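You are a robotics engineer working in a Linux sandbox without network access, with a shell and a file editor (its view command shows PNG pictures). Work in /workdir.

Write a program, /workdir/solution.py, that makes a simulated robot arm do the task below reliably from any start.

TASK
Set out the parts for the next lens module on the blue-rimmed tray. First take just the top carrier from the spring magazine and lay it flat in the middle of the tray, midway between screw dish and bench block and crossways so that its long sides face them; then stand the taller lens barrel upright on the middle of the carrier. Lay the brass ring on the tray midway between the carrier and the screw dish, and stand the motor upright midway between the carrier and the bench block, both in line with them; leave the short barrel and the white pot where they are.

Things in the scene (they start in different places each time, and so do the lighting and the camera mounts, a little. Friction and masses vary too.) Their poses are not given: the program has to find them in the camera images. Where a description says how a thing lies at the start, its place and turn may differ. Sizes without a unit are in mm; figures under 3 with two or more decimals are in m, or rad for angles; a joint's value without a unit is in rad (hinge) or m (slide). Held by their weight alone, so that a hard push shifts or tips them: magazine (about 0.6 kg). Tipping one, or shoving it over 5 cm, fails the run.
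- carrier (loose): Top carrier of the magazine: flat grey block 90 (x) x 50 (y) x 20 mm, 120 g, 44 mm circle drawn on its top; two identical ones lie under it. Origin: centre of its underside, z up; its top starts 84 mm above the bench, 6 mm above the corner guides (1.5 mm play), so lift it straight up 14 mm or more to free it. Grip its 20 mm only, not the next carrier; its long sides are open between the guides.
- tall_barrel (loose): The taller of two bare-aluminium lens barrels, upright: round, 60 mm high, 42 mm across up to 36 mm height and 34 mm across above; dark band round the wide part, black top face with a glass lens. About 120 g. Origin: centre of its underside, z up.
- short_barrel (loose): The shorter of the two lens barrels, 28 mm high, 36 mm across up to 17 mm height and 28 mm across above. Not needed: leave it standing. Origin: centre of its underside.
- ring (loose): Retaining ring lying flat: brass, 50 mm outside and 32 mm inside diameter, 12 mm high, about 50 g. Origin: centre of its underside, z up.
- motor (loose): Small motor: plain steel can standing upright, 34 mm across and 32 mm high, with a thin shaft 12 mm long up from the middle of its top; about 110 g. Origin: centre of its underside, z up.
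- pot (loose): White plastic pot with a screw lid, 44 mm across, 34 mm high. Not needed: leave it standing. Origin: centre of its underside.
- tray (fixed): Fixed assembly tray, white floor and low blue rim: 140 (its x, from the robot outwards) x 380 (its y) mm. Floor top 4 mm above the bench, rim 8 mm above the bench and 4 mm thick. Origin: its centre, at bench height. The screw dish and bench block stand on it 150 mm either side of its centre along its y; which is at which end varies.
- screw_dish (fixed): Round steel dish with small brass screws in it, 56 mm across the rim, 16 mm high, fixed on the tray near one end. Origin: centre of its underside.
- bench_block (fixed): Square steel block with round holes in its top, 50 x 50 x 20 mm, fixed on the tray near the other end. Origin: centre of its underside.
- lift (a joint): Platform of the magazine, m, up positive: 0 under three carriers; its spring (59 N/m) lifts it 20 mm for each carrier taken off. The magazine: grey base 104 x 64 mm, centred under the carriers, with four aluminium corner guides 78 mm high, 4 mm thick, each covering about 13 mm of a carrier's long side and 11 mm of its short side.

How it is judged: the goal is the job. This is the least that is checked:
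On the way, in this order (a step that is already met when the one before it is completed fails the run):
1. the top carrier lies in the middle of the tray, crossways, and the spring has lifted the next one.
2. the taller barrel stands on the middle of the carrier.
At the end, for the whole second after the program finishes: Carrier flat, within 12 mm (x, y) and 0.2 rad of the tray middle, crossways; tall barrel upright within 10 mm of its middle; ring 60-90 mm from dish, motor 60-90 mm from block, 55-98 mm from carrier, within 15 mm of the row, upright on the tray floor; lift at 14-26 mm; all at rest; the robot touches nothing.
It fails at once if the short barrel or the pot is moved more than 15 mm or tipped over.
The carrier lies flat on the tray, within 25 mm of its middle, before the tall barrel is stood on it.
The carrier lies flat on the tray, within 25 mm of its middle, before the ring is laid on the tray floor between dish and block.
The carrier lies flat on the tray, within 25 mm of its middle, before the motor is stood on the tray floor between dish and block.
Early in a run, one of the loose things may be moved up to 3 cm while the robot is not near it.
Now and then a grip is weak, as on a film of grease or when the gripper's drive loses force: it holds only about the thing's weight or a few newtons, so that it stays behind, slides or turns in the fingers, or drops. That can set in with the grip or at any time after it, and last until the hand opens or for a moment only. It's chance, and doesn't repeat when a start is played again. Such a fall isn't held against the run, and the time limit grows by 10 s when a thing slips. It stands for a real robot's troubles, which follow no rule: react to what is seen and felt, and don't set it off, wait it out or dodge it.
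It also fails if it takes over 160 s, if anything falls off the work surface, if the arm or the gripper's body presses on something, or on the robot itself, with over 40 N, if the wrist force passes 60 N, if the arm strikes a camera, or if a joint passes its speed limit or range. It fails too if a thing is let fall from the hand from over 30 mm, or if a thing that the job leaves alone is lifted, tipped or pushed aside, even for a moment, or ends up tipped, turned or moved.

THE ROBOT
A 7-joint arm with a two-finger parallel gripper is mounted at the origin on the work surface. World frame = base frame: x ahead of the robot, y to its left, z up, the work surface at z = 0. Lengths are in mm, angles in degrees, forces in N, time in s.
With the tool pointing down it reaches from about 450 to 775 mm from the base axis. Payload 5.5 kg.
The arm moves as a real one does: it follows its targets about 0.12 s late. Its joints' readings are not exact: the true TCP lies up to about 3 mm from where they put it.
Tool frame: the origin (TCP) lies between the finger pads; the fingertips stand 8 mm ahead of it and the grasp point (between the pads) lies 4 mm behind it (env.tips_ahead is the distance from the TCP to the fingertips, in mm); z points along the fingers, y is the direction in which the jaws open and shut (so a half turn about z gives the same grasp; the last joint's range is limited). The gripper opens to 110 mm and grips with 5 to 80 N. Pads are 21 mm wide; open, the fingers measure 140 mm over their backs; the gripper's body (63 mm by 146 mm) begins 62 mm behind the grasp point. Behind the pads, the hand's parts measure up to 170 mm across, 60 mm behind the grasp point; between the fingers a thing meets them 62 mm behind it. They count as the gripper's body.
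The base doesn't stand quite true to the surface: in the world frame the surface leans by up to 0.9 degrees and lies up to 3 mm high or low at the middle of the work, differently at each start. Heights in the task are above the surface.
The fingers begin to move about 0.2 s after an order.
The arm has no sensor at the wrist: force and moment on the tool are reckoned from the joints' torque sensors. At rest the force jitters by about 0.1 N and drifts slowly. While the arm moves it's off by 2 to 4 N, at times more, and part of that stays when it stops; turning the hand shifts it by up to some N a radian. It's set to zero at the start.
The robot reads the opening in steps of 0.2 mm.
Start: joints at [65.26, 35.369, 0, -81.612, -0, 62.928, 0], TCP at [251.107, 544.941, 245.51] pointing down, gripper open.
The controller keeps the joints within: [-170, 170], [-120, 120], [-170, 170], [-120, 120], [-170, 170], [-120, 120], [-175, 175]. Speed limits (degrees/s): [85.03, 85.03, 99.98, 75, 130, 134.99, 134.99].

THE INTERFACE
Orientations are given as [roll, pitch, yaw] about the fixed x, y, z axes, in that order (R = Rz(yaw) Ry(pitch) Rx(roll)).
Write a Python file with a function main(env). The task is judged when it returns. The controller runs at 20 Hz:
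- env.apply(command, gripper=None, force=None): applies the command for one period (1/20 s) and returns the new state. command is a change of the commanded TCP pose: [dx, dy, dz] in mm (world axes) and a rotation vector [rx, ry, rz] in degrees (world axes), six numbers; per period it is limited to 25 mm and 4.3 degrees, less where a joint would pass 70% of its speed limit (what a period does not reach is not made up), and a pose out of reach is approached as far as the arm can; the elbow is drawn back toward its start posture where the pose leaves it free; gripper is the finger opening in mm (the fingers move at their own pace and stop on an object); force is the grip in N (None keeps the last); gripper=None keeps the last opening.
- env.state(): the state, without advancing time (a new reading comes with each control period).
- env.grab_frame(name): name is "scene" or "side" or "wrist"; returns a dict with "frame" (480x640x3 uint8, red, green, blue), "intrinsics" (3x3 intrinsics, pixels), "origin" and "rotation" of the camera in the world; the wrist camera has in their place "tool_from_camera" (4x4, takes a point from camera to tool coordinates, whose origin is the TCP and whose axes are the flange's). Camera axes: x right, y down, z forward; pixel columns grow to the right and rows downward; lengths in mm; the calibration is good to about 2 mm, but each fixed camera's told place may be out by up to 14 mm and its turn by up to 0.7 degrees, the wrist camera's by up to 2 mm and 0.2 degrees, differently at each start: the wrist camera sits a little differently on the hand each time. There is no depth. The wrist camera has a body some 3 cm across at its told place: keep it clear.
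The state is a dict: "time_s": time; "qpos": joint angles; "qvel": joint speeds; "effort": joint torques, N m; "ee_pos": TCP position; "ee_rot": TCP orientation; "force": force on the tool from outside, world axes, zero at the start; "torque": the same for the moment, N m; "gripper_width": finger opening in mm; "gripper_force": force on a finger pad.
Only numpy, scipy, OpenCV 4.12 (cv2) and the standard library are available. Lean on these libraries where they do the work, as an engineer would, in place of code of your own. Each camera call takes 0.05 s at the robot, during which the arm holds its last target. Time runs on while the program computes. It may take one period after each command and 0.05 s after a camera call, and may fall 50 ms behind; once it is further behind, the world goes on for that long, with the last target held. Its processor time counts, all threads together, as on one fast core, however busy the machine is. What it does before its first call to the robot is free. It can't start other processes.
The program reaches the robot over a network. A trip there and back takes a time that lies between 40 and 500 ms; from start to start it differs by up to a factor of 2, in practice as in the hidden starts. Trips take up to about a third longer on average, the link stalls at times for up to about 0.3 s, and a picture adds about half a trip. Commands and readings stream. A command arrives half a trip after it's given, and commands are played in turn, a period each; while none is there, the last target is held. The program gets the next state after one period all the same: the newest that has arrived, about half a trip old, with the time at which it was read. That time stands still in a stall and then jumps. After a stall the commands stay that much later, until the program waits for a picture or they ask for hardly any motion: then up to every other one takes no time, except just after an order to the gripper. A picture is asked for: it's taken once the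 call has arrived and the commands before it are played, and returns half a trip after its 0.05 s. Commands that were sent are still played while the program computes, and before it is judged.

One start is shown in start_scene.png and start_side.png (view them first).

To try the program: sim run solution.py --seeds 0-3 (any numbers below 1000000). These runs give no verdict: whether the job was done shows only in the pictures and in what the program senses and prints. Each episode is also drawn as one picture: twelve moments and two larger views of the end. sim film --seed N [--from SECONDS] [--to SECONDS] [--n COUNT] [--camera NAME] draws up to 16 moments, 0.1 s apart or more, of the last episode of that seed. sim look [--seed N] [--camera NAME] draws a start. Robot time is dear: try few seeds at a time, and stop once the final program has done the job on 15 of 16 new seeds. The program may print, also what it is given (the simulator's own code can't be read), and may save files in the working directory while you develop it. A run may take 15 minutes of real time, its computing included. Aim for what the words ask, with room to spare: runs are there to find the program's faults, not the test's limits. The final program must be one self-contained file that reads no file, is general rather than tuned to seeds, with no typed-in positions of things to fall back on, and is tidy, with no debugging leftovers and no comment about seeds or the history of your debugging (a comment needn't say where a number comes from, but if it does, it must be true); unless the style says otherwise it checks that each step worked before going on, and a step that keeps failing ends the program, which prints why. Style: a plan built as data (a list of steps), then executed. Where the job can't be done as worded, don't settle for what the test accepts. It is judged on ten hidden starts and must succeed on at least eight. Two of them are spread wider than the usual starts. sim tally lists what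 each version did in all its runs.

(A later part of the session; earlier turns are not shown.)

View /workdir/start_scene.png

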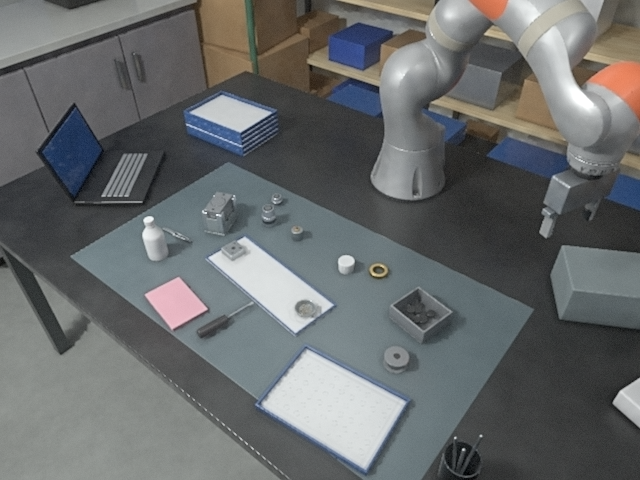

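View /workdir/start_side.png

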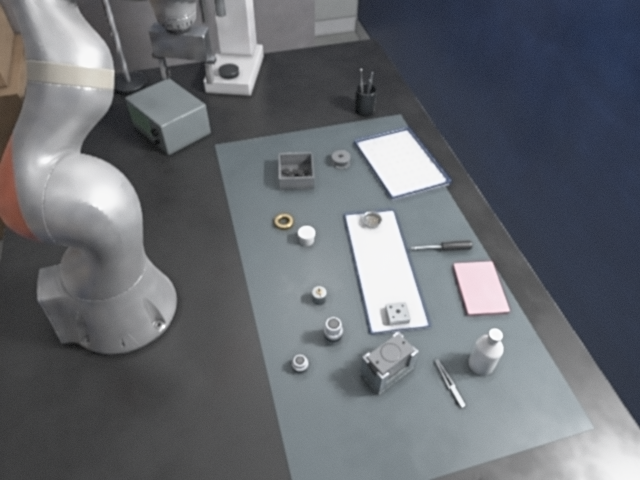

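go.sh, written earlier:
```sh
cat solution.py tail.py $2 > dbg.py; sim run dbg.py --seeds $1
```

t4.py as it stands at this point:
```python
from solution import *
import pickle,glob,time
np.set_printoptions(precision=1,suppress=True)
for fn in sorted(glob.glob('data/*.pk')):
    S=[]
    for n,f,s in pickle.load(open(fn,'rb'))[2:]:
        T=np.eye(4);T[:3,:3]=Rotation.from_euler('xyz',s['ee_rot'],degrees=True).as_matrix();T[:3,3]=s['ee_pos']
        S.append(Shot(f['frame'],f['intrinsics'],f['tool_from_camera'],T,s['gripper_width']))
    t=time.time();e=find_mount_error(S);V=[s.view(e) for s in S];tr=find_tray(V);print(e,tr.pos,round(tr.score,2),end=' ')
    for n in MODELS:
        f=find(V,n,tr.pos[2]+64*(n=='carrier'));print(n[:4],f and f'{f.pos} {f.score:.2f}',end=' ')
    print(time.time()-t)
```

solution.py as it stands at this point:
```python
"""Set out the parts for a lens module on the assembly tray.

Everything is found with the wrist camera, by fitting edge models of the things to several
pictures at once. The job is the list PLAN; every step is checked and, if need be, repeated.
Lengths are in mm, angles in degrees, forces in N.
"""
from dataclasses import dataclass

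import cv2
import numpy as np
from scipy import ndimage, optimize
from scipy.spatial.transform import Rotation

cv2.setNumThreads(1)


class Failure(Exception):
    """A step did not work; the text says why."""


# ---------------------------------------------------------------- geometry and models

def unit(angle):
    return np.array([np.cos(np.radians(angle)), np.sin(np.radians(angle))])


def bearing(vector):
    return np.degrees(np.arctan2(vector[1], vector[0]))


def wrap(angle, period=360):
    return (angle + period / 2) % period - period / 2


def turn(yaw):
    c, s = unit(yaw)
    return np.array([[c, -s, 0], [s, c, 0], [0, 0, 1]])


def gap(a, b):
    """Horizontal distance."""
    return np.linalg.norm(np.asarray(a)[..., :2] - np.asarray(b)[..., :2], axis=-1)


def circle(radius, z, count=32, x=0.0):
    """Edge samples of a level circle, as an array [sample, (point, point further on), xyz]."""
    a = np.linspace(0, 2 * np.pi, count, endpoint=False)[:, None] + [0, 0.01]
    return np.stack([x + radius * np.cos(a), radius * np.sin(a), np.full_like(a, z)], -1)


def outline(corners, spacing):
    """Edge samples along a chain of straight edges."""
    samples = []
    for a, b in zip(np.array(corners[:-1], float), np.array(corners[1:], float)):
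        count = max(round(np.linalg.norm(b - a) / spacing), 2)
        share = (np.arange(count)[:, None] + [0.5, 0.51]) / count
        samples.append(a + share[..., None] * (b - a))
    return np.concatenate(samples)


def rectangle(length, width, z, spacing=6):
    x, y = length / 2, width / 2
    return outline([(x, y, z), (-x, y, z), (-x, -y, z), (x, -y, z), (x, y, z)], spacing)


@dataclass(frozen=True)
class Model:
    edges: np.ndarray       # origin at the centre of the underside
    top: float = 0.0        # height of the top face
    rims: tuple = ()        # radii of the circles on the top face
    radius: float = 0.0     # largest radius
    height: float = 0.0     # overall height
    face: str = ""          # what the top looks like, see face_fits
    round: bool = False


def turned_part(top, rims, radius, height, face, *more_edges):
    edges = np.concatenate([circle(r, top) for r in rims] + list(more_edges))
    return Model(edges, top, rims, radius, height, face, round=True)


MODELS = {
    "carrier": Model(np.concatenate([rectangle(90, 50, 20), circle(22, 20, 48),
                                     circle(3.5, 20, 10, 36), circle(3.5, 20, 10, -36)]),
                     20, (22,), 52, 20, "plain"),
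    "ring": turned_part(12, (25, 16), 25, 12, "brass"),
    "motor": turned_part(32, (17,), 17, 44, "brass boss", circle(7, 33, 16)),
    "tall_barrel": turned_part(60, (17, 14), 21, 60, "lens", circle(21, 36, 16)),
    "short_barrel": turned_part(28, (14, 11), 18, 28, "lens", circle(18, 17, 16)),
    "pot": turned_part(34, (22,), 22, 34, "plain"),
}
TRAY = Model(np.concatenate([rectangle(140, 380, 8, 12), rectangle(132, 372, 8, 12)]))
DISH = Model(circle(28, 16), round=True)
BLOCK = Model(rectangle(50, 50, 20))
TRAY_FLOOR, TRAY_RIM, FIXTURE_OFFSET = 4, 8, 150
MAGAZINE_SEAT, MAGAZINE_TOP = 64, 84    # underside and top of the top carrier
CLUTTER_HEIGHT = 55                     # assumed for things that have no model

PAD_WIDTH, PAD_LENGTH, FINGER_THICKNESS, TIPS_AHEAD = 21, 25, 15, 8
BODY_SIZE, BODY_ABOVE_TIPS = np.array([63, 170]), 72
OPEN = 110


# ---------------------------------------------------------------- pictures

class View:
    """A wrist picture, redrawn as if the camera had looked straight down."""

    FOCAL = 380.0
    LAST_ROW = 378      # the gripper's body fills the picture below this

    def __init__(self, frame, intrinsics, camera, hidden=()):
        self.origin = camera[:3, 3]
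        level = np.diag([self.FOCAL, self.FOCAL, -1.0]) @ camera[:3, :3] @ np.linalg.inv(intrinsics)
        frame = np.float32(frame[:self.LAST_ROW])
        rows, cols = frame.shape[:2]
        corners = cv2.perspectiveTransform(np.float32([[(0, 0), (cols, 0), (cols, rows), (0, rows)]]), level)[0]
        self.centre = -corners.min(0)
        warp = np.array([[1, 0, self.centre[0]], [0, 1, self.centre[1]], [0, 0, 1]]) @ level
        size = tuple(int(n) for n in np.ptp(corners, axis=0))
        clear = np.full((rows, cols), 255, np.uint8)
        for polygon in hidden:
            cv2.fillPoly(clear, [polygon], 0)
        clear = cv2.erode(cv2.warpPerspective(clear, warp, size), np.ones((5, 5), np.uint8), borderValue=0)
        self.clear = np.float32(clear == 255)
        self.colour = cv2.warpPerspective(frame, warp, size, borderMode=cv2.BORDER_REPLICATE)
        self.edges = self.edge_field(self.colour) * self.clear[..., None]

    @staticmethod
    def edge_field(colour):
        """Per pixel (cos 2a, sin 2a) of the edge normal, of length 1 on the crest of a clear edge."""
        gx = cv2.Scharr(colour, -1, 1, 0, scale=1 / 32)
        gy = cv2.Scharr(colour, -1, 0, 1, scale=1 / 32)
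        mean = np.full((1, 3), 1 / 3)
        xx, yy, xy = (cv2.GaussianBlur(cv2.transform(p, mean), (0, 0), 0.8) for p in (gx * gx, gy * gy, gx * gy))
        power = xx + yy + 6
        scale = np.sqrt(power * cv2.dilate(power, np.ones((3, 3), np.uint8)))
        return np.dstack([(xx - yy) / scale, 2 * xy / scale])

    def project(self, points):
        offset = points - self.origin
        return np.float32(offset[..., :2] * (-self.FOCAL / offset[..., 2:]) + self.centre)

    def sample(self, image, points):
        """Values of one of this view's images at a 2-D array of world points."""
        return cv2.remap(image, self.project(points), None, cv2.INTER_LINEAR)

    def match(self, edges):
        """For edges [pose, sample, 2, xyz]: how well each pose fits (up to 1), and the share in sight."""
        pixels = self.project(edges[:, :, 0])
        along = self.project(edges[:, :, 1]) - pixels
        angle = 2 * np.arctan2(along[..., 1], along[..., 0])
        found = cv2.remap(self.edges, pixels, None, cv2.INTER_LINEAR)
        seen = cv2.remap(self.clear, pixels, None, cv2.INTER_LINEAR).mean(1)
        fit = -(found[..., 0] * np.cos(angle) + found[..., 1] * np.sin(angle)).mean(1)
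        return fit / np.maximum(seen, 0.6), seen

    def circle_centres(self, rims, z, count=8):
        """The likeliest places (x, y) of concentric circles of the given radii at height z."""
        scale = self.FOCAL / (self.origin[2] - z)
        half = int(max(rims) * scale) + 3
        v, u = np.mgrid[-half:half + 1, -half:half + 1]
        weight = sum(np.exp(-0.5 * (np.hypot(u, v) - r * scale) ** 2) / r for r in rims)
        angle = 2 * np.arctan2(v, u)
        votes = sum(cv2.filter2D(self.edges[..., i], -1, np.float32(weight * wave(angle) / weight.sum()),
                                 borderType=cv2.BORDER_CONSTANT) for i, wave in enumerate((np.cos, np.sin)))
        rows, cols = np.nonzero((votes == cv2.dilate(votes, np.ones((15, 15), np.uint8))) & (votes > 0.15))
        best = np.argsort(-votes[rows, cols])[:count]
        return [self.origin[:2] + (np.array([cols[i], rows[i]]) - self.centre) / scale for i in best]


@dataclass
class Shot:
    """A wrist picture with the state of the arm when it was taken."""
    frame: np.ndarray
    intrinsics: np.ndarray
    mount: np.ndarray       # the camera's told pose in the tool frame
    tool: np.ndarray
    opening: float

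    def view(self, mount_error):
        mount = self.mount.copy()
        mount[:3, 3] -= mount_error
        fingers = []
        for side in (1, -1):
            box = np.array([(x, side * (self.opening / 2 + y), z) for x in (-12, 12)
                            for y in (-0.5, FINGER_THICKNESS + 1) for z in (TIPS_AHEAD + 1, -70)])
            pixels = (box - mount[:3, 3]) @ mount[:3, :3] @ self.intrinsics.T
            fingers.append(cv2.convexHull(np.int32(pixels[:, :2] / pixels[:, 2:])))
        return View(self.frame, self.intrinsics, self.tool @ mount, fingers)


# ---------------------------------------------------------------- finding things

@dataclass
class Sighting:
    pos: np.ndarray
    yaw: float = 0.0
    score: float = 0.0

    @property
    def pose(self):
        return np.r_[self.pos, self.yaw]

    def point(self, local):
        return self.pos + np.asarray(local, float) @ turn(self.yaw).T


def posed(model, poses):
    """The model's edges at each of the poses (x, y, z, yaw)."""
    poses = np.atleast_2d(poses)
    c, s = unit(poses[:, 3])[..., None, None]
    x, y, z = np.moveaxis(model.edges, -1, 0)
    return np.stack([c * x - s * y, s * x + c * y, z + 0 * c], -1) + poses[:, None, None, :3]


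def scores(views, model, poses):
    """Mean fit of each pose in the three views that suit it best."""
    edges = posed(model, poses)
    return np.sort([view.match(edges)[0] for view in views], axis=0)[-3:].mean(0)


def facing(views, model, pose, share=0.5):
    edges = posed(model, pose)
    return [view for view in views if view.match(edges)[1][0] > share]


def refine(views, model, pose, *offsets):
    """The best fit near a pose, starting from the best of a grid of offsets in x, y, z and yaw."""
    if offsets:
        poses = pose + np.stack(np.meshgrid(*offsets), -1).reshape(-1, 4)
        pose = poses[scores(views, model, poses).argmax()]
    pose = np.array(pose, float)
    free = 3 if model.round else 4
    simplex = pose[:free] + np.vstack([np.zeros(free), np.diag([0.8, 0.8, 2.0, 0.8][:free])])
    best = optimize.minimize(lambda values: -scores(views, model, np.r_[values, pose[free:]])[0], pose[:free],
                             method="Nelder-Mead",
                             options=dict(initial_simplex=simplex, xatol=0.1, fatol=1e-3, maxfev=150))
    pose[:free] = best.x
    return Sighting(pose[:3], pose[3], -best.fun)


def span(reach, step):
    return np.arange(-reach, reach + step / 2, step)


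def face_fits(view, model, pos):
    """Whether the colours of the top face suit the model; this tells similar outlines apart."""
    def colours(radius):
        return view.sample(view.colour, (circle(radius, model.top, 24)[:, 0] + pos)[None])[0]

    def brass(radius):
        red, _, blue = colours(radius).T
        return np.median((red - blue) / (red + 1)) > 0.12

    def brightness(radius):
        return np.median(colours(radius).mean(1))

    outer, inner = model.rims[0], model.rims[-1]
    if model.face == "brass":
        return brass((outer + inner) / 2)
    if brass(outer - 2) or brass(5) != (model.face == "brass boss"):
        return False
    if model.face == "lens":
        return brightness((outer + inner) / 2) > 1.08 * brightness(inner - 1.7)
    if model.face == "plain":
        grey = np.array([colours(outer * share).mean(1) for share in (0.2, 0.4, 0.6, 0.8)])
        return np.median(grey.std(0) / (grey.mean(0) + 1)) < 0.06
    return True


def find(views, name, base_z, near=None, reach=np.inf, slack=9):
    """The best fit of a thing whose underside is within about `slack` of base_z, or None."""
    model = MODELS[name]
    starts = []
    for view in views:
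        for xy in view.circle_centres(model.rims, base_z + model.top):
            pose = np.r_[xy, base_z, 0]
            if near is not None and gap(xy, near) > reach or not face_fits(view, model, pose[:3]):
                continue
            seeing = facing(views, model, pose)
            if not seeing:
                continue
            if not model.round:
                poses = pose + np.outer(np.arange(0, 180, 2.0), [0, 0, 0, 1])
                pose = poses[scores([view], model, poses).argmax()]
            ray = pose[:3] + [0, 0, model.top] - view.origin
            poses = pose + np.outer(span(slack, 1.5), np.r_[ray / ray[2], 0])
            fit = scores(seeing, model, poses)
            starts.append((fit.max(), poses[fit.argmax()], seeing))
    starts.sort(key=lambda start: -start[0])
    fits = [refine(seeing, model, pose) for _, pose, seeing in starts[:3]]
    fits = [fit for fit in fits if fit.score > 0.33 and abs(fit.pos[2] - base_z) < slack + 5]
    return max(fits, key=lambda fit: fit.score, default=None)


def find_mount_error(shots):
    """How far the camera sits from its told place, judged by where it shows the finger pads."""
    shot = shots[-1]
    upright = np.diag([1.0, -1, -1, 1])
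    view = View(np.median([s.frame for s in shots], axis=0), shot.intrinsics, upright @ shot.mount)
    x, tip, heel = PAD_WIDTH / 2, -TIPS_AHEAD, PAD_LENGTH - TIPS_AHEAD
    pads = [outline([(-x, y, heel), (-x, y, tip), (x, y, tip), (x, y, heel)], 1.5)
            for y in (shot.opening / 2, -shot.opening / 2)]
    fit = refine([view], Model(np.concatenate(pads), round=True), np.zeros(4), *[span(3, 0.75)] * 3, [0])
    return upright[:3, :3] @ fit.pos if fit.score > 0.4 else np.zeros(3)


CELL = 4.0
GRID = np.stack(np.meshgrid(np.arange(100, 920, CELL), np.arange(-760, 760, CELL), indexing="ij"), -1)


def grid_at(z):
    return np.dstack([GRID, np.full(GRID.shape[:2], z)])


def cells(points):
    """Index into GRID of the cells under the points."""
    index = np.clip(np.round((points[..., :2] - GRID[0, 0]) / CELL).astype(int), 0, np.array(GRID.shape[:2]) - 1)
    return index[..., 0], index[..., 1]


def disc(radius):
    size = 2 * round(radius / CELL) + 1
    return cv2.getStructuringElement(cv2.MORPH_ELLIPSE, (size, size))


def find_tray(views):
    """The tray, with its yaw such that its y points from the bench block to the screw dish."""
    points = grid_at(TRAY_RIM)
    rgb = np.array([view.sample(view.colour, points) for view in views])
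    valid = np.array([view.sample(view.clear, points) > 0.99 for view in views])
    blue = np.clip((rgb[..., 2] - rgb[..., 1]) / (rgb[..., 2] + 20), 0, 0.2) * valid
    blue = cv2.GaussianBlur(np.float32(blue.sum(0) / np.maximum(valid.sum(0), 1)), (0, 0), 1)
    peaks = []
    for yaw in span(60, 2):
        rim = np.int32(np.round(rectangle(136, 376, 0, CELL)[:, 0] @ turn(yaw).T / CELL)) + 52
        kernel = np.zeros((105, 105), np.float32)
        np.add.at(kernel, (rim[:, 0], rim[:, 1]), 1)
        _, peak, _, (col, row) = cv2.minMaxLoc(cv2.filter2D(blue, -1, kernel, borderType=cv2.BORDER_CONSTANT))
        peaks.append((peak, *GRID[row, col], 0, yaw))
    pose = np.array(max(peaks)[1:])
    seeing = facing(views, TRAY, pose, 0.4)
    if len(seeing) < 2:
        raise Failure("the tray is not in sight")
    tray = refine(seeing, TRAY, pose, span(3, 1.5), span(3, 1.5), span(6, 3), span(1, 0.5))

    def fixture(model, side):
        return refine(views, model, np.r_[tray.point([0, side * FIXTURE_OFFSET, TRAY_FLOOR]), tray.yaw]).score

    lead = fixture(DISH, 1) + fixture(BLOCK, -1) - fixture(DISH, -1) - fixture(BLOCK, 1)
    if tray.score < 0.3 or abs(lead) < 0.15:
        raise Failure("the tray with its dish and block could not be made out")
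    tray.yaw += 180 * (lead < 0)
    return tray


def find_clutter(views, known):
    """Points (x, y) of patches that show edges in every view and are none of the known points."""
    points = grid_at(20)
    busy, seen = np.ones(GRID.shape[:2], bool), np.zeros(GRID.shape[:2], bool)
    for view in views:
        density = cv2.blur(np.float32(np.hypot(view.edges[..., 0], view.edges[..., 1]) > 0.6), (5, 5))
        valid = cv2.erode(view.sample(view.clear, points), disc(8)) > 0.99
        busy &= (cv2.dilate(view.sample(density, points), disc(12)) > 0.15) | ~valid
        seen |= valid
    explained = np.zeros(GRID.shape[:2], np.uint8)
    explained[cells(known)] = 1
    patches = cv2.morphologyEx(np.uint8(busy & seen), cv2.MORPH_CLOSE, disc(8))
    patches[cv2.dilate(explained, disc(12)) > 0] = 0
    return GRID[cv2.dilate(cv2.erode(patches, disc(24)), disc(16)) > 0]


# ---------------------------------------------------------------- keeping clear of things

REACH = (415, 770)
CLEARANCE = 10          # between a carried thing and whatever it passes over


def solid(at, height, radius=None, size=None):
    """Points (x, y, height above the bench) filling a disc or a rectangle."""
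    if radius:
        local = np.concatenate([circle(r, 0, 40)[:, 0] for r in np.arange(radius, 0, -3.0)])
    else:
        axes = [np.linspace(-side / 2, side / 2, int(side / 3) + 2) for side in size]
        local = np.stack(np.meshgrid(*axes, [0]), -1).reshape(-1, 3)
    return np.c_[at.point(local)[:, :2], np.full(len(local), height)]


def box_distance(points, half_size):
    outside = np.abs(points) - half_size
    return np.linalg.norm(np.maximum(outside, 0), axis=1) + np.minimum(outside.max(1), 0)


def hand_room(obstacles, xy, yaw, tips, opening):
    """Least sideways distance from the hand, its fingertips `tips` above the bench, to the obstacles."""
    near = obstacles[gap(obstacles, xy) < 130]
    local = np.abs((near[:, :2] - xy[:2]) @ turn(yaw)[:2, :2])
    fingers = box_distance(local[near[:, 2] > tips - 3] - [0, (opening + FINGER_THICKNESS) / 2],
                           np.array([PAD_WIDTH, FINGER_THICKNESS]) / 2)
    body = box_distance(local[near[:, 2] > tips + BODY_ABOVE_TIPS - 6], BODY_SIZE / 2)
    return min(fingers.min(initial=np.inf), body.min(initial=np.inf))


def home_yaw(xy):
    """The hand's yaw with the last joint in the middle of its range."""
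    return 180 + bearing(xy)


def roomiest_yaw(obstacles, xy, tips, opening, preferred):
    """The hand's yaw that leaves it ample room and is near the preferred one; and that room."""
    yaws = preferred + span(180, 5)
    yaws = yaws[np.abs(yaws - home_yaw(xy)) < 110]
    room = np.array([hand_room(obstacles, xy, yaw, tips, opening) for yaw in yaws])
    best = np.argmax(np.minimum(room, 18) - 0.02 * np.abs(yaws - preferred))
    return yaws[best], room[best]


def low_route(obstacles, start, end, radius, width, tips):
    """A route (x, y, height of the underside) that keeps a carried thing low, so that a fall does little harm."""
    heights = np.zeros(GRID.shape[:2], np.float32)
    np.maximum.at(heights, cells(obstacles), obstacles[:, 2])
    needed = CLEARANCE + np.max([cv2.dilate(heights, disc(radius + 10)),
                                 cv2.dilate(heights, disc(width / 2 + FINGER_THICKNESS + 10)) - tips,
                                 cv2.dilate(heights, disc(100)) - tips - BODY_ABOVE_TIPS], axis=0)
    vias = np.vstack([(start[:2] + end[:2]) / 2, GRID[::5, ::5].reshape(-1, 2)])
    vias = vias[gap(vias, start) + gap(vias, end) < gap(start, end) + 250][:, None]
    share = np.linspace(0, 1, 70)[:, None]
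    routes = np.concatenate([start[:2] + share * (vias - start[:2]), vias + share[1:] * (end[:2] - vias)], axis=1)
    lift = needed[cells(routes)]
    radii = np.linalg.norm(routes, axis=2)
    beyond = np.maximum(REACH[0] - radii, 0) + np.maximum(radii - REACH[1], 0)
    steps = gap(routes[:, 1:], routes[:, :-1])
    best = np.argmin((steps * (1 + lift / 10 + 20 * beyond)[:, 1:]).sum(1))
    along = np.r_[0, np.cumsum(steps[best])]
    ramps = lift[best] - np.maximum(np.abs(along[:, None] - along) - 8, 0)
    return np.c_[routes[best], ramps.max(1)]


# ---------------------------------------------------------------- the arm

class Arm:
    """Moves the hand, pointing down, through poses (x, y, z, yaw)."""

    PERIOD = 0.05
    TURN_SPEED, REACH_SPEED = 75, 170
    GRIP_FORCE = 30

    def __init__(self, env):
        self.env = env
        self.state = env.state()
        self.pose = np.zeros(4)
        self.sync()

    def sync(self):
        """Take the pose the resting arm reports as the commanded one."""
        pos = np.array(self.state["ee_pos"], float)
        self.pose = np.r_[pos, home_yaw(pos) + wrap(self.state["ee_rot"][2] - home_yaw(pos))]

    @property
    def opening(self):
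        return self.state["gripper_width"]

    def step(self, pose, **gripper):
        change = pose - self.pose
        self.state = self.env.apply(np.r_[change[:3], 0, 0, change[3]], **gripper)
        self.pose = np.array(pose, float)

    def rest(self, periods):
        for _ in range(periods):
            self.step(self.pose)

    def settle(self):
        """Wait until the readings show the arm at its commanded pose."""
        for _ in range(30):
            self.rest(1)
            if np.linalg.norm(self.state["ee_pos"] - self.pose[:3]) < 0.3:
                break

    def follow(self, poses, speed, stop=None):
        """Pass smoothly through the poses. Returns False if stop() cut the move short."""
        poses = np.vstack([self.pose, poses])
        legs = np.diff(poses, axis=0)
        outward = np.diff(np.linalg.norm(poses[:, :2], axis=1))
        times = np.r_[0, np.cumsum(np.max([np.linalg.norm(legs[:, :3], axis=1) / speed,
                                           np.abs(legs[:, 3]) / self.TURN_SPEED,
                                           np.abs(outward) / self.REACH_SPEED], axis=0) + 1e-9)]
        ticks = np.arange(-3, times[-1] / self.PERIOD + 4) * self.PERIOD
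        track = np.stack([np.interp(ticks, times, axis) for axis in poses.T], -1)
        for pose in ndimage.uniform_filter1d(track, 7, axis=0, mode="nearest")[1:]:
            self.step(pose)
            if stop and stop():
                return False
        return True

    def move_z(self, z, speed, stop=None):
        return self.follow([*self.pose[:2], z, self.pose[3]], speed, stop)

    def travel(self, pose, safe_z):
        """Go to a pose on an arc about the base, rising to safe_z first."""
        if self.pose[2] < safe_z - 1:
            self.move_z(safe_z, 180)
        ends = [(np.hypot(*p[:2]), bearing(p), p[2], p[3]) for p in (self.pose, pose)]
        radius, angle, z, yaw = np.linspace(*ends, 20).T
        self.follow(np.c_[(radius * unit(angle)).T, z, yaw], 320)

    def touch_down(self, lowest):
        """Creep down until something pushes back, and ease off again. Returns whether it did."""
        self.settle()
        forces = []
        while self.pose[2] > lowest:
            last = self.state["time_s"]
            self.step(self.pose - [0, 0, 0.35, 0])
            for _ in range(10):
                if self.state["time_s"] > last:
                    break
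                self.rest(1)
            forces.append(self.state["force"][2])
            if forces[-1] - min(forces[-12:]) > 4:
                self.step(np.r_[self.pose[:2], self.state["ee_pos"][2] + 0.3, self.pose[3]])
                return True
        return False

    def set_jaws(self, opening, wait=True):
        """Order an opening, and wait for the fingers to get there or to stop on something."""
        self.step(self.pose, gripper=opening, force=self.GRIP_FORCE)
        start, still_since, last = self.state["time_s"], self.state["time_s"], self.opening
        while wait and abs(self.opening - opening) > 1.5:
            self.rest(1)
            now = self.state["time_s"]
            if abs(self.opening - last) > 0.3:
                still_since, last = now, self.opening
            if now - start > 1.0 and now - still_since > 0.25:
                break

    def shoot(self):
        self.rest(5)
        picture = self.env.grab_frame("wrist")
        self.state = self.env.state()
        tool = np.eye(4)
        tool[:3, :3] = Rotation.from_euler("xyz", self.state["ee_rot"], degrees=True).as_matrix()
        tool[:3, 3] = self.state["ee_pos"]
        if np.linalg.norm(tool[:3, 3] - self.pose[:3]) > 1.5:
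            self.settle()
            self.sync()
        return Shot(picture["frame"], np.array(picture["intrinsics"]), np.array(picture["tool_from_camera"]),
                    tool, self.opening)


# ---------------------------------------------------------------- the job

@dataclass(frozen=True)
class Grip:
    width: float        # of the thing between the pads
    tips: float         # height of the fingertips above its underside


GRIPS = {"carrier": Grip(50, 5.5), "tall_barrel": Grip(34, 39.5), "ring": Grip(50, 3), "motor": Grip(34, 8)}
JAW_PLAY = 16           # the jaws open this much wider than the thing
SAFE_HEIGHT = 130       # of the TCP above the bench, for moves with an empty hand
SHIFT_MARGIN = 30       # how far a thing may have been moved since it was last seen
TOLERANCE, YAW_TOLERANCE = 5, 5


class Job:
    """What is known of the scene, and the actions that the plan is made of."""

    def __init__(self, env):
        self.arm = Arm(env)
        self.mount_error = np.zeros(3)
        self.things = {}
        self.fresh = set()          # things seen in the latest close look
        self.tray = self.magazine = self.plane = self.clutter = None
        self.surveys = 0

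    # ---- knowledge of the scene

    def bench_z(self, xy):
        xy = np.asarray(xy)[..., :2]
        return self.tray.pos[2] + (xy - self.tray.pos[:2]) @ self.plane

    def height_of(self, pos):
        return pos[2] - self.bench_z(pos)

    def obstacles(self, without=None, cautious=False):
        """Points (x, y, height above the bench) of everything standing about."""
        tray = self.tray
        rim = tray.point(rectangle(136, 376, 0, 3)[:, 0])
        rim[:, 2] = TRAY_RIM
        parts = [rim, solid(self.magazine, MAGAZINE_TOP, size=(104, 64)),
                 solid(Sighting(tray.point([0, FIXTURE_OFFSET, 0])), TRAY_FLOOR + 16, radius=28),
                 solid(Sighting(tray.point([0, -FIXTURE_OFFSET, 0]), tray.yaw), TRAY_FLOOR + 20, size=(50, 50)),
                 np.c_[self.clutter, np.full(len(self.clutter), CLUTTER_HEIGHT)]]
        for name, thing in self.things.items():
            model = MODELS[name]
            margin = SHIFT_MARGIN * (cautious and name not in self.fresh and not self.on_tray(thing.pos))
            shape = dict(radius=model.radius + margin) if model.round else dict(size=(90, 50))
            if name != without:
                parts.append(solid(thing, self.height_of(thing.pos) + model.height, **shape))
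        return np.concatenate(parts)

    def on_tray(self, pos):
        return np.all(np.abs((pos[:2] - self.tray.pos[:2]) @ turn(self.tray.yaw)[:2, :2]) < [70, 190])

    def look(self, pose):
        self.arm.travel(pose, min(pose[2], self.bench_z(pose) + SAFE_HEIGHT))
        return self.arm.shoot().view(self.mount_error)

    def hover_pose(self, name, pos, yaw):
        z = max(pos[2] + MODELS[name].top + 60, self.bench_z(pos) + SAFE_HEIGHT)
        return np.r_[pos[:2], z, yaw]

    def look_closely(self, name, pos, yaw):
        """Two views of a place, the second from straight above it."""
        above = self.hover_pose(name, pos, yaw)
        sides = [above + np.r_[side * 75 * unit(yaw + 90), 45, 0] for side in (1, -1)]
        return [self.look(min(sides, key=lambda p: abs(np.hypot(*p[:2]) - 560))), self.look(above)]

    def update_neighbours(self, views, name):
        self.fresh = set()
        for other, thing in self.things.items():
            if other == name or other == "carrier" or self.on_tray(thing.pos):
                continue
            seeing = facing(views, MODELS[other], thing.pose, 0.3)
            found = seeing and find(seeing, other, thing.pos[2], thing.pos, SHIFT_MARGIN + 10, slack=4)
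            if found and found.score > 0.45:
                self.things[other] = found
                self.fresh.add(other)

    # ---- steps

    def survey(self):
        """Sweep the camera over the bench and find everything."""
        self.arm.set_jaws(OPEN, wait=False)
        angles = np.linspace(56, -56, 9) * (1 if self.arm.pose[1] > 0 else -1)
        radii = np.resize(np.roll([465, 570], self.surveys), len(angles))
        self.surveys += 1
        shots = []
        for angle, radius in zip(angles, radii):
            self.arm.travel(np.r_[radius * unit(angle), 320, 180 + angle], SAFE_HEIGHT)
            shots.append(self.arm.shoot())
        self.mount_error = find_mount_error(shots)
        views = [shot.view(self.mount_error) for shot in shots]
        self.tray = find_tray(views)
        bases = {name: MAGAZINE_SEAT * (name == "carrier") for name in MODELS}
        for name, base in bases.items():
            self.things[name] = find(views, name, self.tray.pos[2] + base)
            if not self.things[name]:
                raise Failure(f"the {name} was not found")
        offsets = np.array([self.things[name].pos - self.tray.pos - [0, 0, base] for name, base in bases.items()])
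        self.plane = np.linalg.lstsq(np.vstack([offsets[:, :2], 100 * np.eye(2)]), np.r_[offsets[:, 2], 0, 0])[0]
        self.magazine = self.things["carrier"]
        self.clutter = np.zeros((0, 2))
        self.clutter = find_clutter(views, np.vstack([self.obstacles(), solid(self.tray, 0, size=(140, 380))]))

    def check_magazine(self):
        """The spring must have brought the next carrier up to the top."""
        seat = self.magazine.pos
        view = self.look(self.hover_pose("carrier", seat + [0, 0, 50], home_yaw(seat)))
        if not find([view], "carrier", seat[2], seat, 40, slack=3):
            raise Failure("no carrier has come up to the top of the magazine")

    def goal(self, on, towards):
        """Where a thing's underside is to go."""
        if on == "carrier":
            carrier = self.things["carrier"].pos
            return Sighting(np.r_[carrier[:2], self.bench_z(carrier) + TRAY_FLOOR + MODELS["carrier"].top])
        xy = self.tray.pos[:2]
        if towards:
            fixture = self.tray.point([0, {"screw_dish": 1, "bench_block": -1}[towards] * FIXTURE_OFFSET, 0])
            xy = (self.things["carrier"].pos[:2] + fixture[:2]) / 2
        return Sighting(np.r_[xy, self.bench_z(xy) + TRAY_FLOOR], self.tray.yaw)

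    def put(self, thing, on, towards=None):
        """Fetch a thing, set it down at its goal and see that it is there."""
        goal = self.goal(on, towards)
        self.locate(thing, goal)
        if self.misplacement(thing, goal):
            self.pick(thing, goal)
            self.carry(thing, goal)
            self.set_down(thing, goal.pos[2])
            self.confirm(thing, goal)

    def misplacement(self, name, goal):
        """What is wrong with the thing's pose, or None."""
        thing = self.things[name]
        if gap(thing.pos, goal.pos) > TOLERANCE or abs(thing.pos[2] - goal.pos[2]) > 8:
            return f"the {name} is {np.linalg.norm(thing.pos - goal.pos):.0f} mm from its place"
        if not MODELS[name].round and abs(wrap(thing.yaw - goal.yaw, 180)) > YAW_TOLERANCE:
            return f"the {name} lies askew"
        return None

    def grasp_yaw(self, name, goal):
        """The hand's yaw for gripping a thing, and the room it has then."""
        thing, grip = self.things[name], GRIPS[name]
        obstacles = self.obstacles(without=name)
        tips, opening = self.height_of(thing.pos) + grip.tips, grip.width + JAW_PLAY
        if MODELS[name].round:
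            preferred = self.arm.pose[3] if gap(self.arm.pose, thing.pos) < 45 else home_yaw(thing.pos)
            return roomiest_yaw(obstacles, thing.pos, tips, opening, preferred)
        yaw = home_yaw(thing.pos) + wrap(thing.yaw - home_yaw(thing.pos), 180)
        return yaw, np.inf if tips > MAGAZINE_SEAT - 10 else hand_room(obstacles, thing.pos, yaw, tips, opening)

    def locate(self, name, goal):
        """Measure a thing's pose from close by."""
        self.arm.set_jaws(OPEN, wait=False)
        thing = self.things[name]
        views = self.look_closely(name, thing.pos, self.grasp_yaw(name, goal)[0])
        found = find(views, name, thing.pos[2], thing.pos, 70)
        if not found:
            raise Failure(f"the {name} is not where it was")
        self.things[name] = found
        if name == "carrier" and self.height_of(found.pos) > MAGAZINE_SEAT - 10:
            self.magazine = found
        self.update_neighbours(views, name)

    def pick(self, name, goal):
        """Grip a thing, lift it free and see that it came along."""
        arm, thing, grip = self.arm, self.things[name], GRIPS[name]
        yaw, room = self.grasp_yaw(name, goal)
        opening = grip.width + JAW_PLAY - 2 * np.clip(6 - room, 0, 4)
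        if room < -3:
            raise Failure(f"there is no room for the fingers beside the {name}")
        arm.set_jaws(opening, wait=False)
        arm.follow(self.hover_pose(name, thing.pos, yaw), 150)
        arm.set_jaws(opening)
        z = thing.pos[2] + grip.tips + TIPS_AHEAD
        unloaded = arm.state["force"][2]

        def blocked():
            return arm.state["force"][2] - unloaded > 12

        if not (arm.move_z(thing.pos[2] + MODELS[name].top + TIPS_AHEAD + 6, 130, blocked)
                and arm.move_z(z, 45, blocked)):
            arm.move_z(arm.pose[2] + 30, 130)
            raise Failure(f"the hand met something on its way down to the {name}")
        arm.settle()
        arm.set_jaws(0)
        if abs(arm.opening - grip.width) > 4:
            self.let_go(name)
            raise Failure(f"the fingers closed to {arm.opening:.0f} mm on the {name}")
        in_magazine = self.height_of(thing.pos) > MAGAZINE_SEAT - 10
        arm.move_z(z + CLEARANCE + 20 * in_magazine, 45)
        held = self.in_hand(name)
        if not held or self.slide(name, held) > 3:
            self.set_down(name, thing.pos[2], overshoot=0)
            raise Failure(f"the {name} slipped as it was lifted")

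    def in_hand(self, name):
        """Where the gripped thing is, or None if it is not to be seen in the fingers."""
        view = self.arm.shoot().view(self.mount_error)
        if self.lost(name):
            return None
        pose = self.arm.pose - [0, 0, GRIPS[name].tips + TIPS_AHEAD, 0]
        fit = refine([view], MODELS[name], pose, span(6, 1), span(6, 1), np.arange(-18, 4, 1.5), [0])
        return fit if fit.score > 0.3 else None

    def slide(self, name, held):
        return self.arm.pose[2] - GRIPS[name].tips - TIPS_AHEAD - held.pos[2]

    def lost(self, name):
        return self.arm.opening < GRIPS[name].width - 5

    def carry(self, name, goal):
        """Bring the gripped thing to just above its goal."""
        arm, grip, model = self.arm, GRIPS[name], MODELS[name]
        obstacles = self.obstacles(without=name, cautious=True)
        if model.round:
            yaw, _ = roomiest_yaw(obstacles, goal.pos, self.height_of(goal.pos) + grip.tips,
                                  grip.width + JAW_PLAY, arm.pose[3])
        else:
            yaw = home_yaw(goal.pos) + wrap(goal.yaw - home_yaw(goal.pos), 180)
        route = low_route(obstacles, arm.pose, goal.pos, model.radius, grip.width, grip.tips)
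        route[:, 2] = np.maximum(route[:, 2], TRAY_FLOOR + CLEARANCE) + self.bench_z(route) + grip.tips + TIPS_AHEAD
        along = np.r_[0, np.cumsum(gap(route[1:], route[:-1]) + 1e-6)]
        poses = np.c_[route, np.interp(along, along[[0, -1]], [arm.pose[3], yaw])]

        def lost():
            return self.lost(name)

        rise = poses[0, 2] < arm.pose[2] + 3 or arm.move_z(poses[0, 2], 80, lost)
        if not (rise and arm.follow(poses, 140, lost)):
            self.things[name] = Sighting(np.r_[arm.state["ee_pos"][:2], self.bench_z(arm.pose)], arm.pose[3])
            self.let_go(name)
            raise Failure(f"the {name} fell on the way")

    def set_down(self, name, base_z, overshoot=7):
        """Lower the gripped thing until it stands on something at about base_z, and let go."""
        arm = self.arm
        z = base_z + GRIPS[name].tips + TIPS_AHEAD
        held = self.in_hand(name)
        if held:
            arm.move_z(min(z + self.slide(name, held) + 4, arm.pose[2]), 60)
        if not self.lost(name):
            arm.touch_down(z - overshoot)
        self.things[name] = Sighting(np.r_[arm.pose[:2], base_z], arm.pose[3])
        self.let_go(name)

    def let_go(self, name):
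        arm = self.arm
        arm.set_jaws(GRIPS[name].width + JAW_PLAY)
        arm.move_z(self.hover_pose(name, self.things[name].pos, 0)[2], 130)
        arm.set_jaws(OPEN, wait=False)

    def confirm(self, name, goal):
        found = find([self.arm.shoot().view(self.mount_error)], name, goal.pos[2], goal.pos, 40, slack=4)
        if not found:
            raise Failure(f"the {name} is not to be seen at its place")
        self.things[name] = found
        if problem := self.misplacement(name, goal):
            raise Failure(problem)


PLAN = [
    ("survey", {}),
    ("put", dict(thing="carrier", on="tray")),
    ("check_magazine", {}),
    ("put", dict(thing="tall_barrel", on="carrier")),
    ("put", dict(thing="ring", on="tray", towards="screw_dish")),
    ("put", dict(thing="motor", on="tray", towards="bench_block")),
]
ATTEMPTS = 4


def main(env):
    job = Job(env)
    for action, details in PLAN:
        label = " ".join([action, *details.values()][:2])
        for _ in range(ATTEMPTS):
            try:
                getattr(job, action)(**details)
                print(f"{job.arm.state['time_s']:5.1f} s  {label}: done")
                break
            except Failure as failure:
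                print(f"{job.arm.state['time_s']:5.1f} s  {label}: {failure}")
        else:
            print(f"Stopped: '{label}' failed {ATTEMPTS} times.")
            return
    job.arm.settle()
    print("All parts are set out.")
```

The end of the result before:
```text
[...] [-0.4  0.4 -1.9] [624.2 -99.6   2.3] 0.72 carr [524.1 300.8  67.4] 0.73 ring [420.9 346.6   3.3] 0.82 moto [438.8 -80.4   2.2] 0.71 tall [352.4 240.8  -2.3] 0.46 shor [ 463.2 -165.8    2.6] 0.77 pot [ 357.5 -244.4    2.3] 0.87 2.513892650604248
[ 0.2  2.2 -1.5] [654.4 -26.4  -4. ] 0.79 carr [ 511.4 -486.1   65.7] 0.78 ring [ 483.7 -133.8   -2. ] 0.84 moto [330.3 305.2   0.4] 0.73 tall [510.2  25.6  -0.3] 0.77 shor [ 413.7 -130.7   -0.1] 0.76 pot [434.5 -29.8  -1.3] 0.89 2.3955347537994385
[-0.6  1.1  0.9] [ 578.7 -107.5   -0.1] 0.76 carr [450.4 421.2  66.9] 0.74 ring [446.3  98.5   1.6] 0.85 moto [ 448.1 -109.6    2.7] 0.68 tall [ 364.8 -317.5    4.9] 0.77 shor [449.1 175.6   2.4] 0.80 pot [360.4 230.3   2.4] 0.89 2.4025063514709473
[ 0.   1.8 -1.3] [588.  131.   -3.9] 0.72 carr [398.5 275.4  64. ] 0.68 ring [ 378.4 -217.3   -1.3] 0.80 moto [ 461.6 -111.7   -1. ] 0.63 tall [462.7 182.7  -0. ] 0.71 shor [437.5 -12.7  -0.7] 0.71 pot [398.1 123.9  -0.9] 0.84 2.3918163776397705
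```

```bash
cd /workdir; python3 - <<'E'
s=open('solution.py').read()
a=s.index("    def fixture(model, side):"); b=s.index("def find_clutter")
s=s[:a]+'''    def fixture(model, side):
        pose = np.r_[tray.point([0, side * FIXTURE_OFFSET, TRAY_FLOOR]), tray.yaw]
        return refine(facing(views, model, pose) or views, model, pose, span(3, 1), span(3, 1), span(6, 2), [0])

    dish, block = max(((fixture(DISH, side), fixture(BLOCK, -side)) for side in (1, -1)),
                      key=lambda pair: pair[0].score + pair[1].score)
    if min(dish.score, block.score) < 0.3 or abs(gap(dish.pos, block.pos) - 2 * FIXTURE_OFFSET) > 8:
        raise Failure("the tray with its dish and block could not be made out")
    return Sighting((dish.pos + block.pos) / 2 - [0, 0, TRAY_FLOOR], bearing(dish.pos - block.pos) - 90,
                    min(dish.score, block.score))


'''+s[b:]
s=s.replace("BLOCK = Model(rectangle(50, 50, 20))","BLOCK = Model(np.concatenate([rectangle(50, 50, 20), circle(6, 20, 16)]))")
s=s.replace("DISH = Model(circle(28, 16), round=True)","DISH = Model(circle(27.5, 16, 48), round=True)")
open('solution.py','w').write(s)
open('sx.py','w').write(s.replace("    if min(dish.score","    print('\\n',dish,block,gap(dish.pos,block.pos),tray.pos,[(round(fixture(DISH, side).score,2), round(fixture(BLOCK, -side).score,2)) for side in (1, -1)])\n    if min(dish.score"))
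E
sed 's/from solution/from sx/' t4.py > t5.py; python3 t5.py | sed 's/np.float..//g'
```

```text

 Sighting(pos=array([ 600. , -109.8,    0.5]), yaw=(-4.994426837336423), score=(0.6890020966529846)) Sighting(pos=array([625.9, 191.5,   7.7]), yaw=(-5.490880331303899), score=(0.739787757396698)) 302.46101323126186 [613.8  42.8   0.9] [((0.47), (0.29)), ((0.69), (0.74))]
[-0.3  1.4 -1.3] [613.   40.9   0.1] 0.69 carr [ 590.3 -331.3   61.9] 0.76 ring [465.8 -50.5  -1. ] 0.84 moto [ 434.7 -246.2   -2.7] 0.68 tall [ 484.9 -238.9   -1.8] 0.80 shor [428.  135.6   2.4] 0.79 pot [431.3 225.2   2.7] 0.86 2.560671329498291

 Sighting(pos=array([539.6, 125.2,  -5.7]), yaw=(1.0897140118320057), score=(0.7044026851654053)) Sighting(pos=array([ 547.7, -173.6,    0.5]), yaw=(1.6125264774539785), score=(0.7137454152107239)) 298.83620716000485 [542.9 -23.   -4.7] [((0.7), (0.71)), ((0.46), (0.3))]
[-0.5  1.1 -1.5] [543.6 -24.2  -6.6] 0.7 carr [423.  445.2  63.5] 0.77 ring [452.8 225.2  -4. ] 0.80 moto [426.5 -37.2  -4.6] 0.56 tall [ 393.3 -133.3   -4.7] 0.73 shor [ 410.5 -219.6   -4.9] 0.78 pot [369.7 258.8  -4.3] 0.84 2.575518846511841

 Sighting(pos=array([633.1, 108.6,   3.1]), yaw=(-4.209237505507272), score=(0.6741260886192322)) Sighting(pos=array([ 614.5, -189.6,   -1.1]), yaw=(-4.551707623153643), score=(0.6957142353057861)) 298.72443127697744 [625.2 -41.2  -1.4] [((0.67), (0.7)), ((0.46), (0.31))]
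[-1.9  0.6  0. ] [623.8 -40.5  -3. ] 0.67 carr [581.8 342.6  68.3] 0.71 ring [382.5 217.6   0.1] 0.51 moto [492.8 182.    0. ] 0.64 tall [498.3  72.2   0.1] 0.74 shor [ 432.9 -122.1   -3.7] 0.76 pot [ 373.3 -253.4   -6.1] 0.84 2.4908313751220703

 Sighting(pos=array([687.4,  24.1,   2.2]), yaw=(-7.430199226513488), score=(0.6459272503852844)) Sighting(pos=array([ 647. , -271.9,    1.4]), yaw=(-7.402271103208172), score=(0.5848190188407898)) 298.7740671701313 [ 666.3 -126.3    0.1] [((0.65), (0.58)), ((0.42), (0.29))]
[ 1.1  0.9 -0.2] [ 667.2 -123.9   -2.2] 0.58 carr [590.  290.8  67.8] 0.68 ring [396.4 288.4   0.5] 0.82 moto [529.1 -37.9  -1.3] 0.58 tall [ 464.4 -109.    -1.8] 0.73 shor [ 365.7 -248.5   -4. ] 0.73 pot [466.   92.9  -1.2] 0.86 2.512781858444214

 Sighting(pos=array([629.6,  51.3,   2.9]), yaw=(-2.4580395814232827), score=(0.6589869856834412)) Sighting(pos=array([ 619.1, -247.2,    5.1]), yaw=(-2.7545307394318588), score=(0.7248361706733704)) 298.6729705176969 [624.2 -99.6   2.3] [((0.66), (0.72)), ((0.49), (0.28))]
[-0.4  0.4 -1.9] [624.4 -98.    0. ] 0.66 carr [524.  300.8  67.4] 0.73 ring [420.9 346.6   3.4] 0.82 moto [438.7 -80.4   2.2] 0.71 tall [352.4 240.9  -2.2] 0.46 shor [ 463.3 -165.7    2.5] 0.77 pot [ 357.5 -244.4    2.3] 0.87 2.573529005050659

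 Sighting(pos=array([637.1, 124.8,  -0.2]), yaw=(7.413483817872006), score=(0.675146758556366)) Sighting(pos=array([ 675. , -174.7,    0.5]), yaw=(6.784787618843041), score=(0.7395486235618591)) 301.9308776032716 [654.4 -26.4  -4. ] [((0.68), (0.74)), ((0.45), (0.29))]
[ 0.2  2.2 -1.5] [656.  -25.   -3.9] 0.68 carr [ 511.4 -486.3   65.4] 0.78 ring [ 483.7 -133.8   -2.1] 0.84 moto [330.3 305.3   0.6] 0.73 tall [510.2  25.6  -0.4] 0.77 shor [ 413.7 -130.6   -0.2] 0.76 pot [434.5 -29.8  -1.3] 0.89 2.460970878601074

 Sighting(pos=array([ 558.8, -258.1,    3.5]), yaw=(-7.489475607872009), score=(0.6850889325141907)) Sighting(pos=array([596.9,  41.4,   4.6]), yaw=(-7.004472120310004), score=(0.7387515902519226)) 301.9306962836117 [ 578.7 -107.5   -0.1] [((0.47), (0.32)), ((0.69), (0.74))]
[-0.6  1.1  0.9] [ 577.9 -108.4    0.1] 0.69 carr [450.4 421.2  66.9] 0.74 ring [446.3  98.5   1.5] 0.85 moto [ 448.1 -109.7    2.4] 0.68 tall [ 364.9 -317.5    4.9] 0.77 shor [449.1 175.6   2.3] 0.80 pot [360.4 230.3   2.5] 0.89 2.506425142288208

 Sighting(pos=array([602.1, -15.4,   0.2]), yaw=(4.490525606475411), score=(0.6279770731925964)) Sighting(pos=array([576.9, 280.7,   2.2]), yaw=(4.738840955611364), score=(0.692357063293457)) 297.12900064636966 [588.  131.   -3.9] [((0.47), (0.29)), ((0.63), (0.69))]
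[ 0.   1.8 -1.3] [589.5 132.7  -2.8] 0.63 carr [398.4 275.4  63.9] 0.68 ring [ 378.4 -217.3   -1.3] 0.80 moto [ 461.6 -111.7   -1. ] 0.63 tall [462.8 182.6  -0. ] 0.71 shor [437.5 -12.7  -0.8] 0.71 pot [398.  123.8  -0.9] 0.84 2.391913652420044
```

```bash
cd /workdir; python3 - <<'E'
s=open('solution.py').read()
a=s.index("    dish, block = max("); b=s.index("def find_clutter")
s=s[:a]+'''    side, dish, block = max(((side, fixture(DISH, side), fixture(BLOCK, -side)) for side in (1, -1)),
                            key=lambda guess: guess[1].score + guess[2].score)
    if min(tray.score, dish.score, block.score) < 0.35:
        raise Failure("the tray with its dish and block could not be made out")
    tray.yaw += 180 * (side < 0)
    return tray, block


'''+s[b:]
s=s.replace('''"""The tray, with its yaw such that its y points from the bench block to the screw dish."""''','''"""The tray, its y pointing from the bench block to the screw dish, and the bench block."""''')
s=s.replace("self.tray = find_tray(views)","self.tray, block = find_tray(views)")
a=s.index("        offsets = np.array([self.things"); b=s.index("        self.magazine = self.things[\"carrier\"]")
s=s[:a]+'''        self.plane = fit_plane([self.tray.pos, block.pos - [0, 0, TRAY_FLOOR]]
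                               + [self.things[name].pos - [0, 0, base] for name, base in bases.items()])
'''+s[b:]
s=s.replace('''        xy = np.asarray(xy)[..., :2]
        return self.tray.pos[2] + (xy - self.tray.pos[:2]) @ self.plane
''','''        return np.asarray(xy)[..., :2] @ self.plane[:2] + self.plane[2]
''')
s=s.replace('''def find_clutter(''','''def fit_plane(points):
    """Coefficients of z = a x + b y + c through the points; a slope they hardly show is kept small."""
    points = np.array(points)

    def residuals(plane):
        return np.r_[points[:, :2] @ plane[:2] + plane[2] - points[:, 2], 100 * plane[:2]]

    return optimize.least_squares(residuals, np.zeros(3), loss="soft_l1", x_scale=[0.01, 0.01, 1]).x


def find_clutter(''')
open('solution.py','w').write(s)
E
time sh go.sh 0-1
```

```text
seed 0: ran (87.82 s, 6.08 s of it while the program computed)
  peaks (forces smoothed over 0.04 s; joint_speed as a share of its limit): {'wrist_N': 35.63, 'joint_speed': 0.5}
  printed:
       [12.9] survey mount [ 0.6  0.4 -1.2] tray [618.6 -83.9   1.1] y171.3 s0.80 plane [  -0.3   10.2 2276.3] carri [462.4 433.3  71. ] y12.4 s0.74 ring [392.9 338.4   5.2] y0.0 s0.87 motor [ 452.2 -192.6    0.4] y0.0 s0.71 tall_ [467.6  91.6   3.6] y0.0 s0.80 short [428.1 152.4   3.8] y0.0 s0.77 pot [422.5 -72.3   0.9] y0.0 s0.89
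     12.9 s  survey: done
       [21.4] locate carrier [461.9 433.7  71. ] y12.4 s0.73 h=64.4 fresh=3
       [27.2] in_hand w=49.9 F=30 d=[-1.3 -0.1] slide=1.3 s0.60
       [32.4] in_hand w=49.9 F=30 d=[-0.9  0.2] slide=0.6 s0.60
       [34.0] touch_down True at 8.2 above limit
       [36.1] confirm err [-0.9  0.6 -1.4] yaw 0.1 s0.77
     36.1 s  put carrier: done
     39.1 s  check_magazine: done
       [42.0] locate tall_barrel [467.3  90.8   2.3] y0.0 s0.81 h=-0.8 fresh=3
       [47.1] in_hand w=32.9 F=30 d=[0.4 0. ] slide=-2.1 s0.65
       [50.1] in_hand w=32.9 F=30 d=[0.1 0.1] slide=-1.5 s0.68
       [51.6] touch_down True at 6.9 above limit
       [53.5] confirm err [-0.4  0.3 -0.9] yaw 0.0 s0.73
     53.5 s  put tall_barrel: done
       [56.8] locate ring [392.2 337.7   4.3] y0.0 s0.83 h=-1.4 fresh=1
       [61.7] in_hand w=48.9 F=30 d=[0.3 0.1] slide=-3.1 s0.71
       [67.2] in_hand w=48.9 F=30 d=[0.8 1.2] slide=-4.3 s0.56
       [68.5] touch_down True at 6.9 above limit
       [70.7] confirm err [-1.   0.4 -0.9] yaw 8.7 s0.75
     70.7 s  put ring: done
       [73.8] locate motor [ 451.6 -193.    -1. ] y0.0 s0.70 h=-1.1 fresh=1
       [79.3] in_hand w=33.6 F=30 d=[-0.8  0.8] slide=0.7 s0.50
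       [82.8] in_hand w=33.6 F=30 d=[ 0.  -0.2] slide=-3.5 s0.45
       [84.1] touch_down True at 5.9 above limit
       [86.3] confirm err [0.1 0.  1.1] yaw 8.7 s0.48
     86.3 s  put motor: done
    All parts are set out.
    log 105258249
seed 1: stopped at 66.49 s: the force at the wrist passed 60 N (66.49 s, 5.11 s of it while the program computed)
  peaks (forces smoothed over 0.04 s; joint_speed as a share of its limit): {'wrist_N': 62.53, 'joint_speed': 0.45}
  printed:
       [12.8] survey mount [ 0.5  2.5 -1. ] tray [653.6 -25.7  -1.1] y7.4 s0.71 plane [  -7.7   -2.8 3298.4] carri [ 511.5 -487.    67. ] y174.6 s0.77 ring [ 484.1 -133.9   -1.4] y0.0 s0.85 motor [331.  304.9   0.4] y0.0 s0.72 tall_ [510.3  25.3  -0.1] y0.0 s0.78 short [ 413.8 -131.6    0.3] y0.0 s0.78 pot [435.3 -30.5  -0.6] y0.0 s0.89
     12.8 s  survey: done
       [19.4] locate carrier [ 511.6 -486.7   65.2] y174.6 s0.75 h=64.5 fresh=1
       [24.4] in_hand w=49.9 F=30 d=[-1.2  0.3] slide=3.2 s0.62
       [24.9] in_hand w=49.9 F=30 d=[-1.3  0.3] slide=3.4 s0.62
       [27.1] touch_down False at -0.3 above limit
     28.5 s  put carrier: the carrier slipped as it was lifted
       [30.6] locate carrier [ 511.4 -486.8   64.9] y174.7 s0.76 h=64.2 fresh=1
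       [35.5] in_hand w=49.9 F=30 d=[-0.9  0.2] slide=2.7 s0.61
       [40.3] in_hand w=49.9 F=30 d=[0.1 0.1] slide=-0.0 s0.66
       [41.9] touch_down True at 7.2 above limit
       [44.0] confirm err [-0.2  0.2 -1.1] yaw -0.1 s0.79
     44.0 s  put carrier: done
     46.8 s  check_magazine: done
       [50.2] locate tall_barrel [510.   25.5  -0.9] y0.0 s0.79 h=-0.2 fresh=3
       [55.1] in_hand w=32.9 F=30 d=[-1.1  0. ] slide=0.3 s0.73
       [57.5] in_hand w=32.9 F=30 d=[-1.   0.1] slide=0.1 s0.71
       [59.0] touch_down True at 6.3 above limit
       [60.9] confirm err [-1.4  0.2 -3.2] yaw 0.0 s0.71
     60.9 s  put tall_barrel: done
       [63.7] locate ring [ 484.7 -133.7   -3.2] y0.0 s0.79 h=-3.2 fresh=2
    log 131128986
seed 0 drawn, picture: /workdir/pics/film_11_0.png
seed 1 drawn, picture: /workdir/pics/film_11_1.png
2 run

real	0m56.958s
user	0m0.029s
sys	0m0.000s
```

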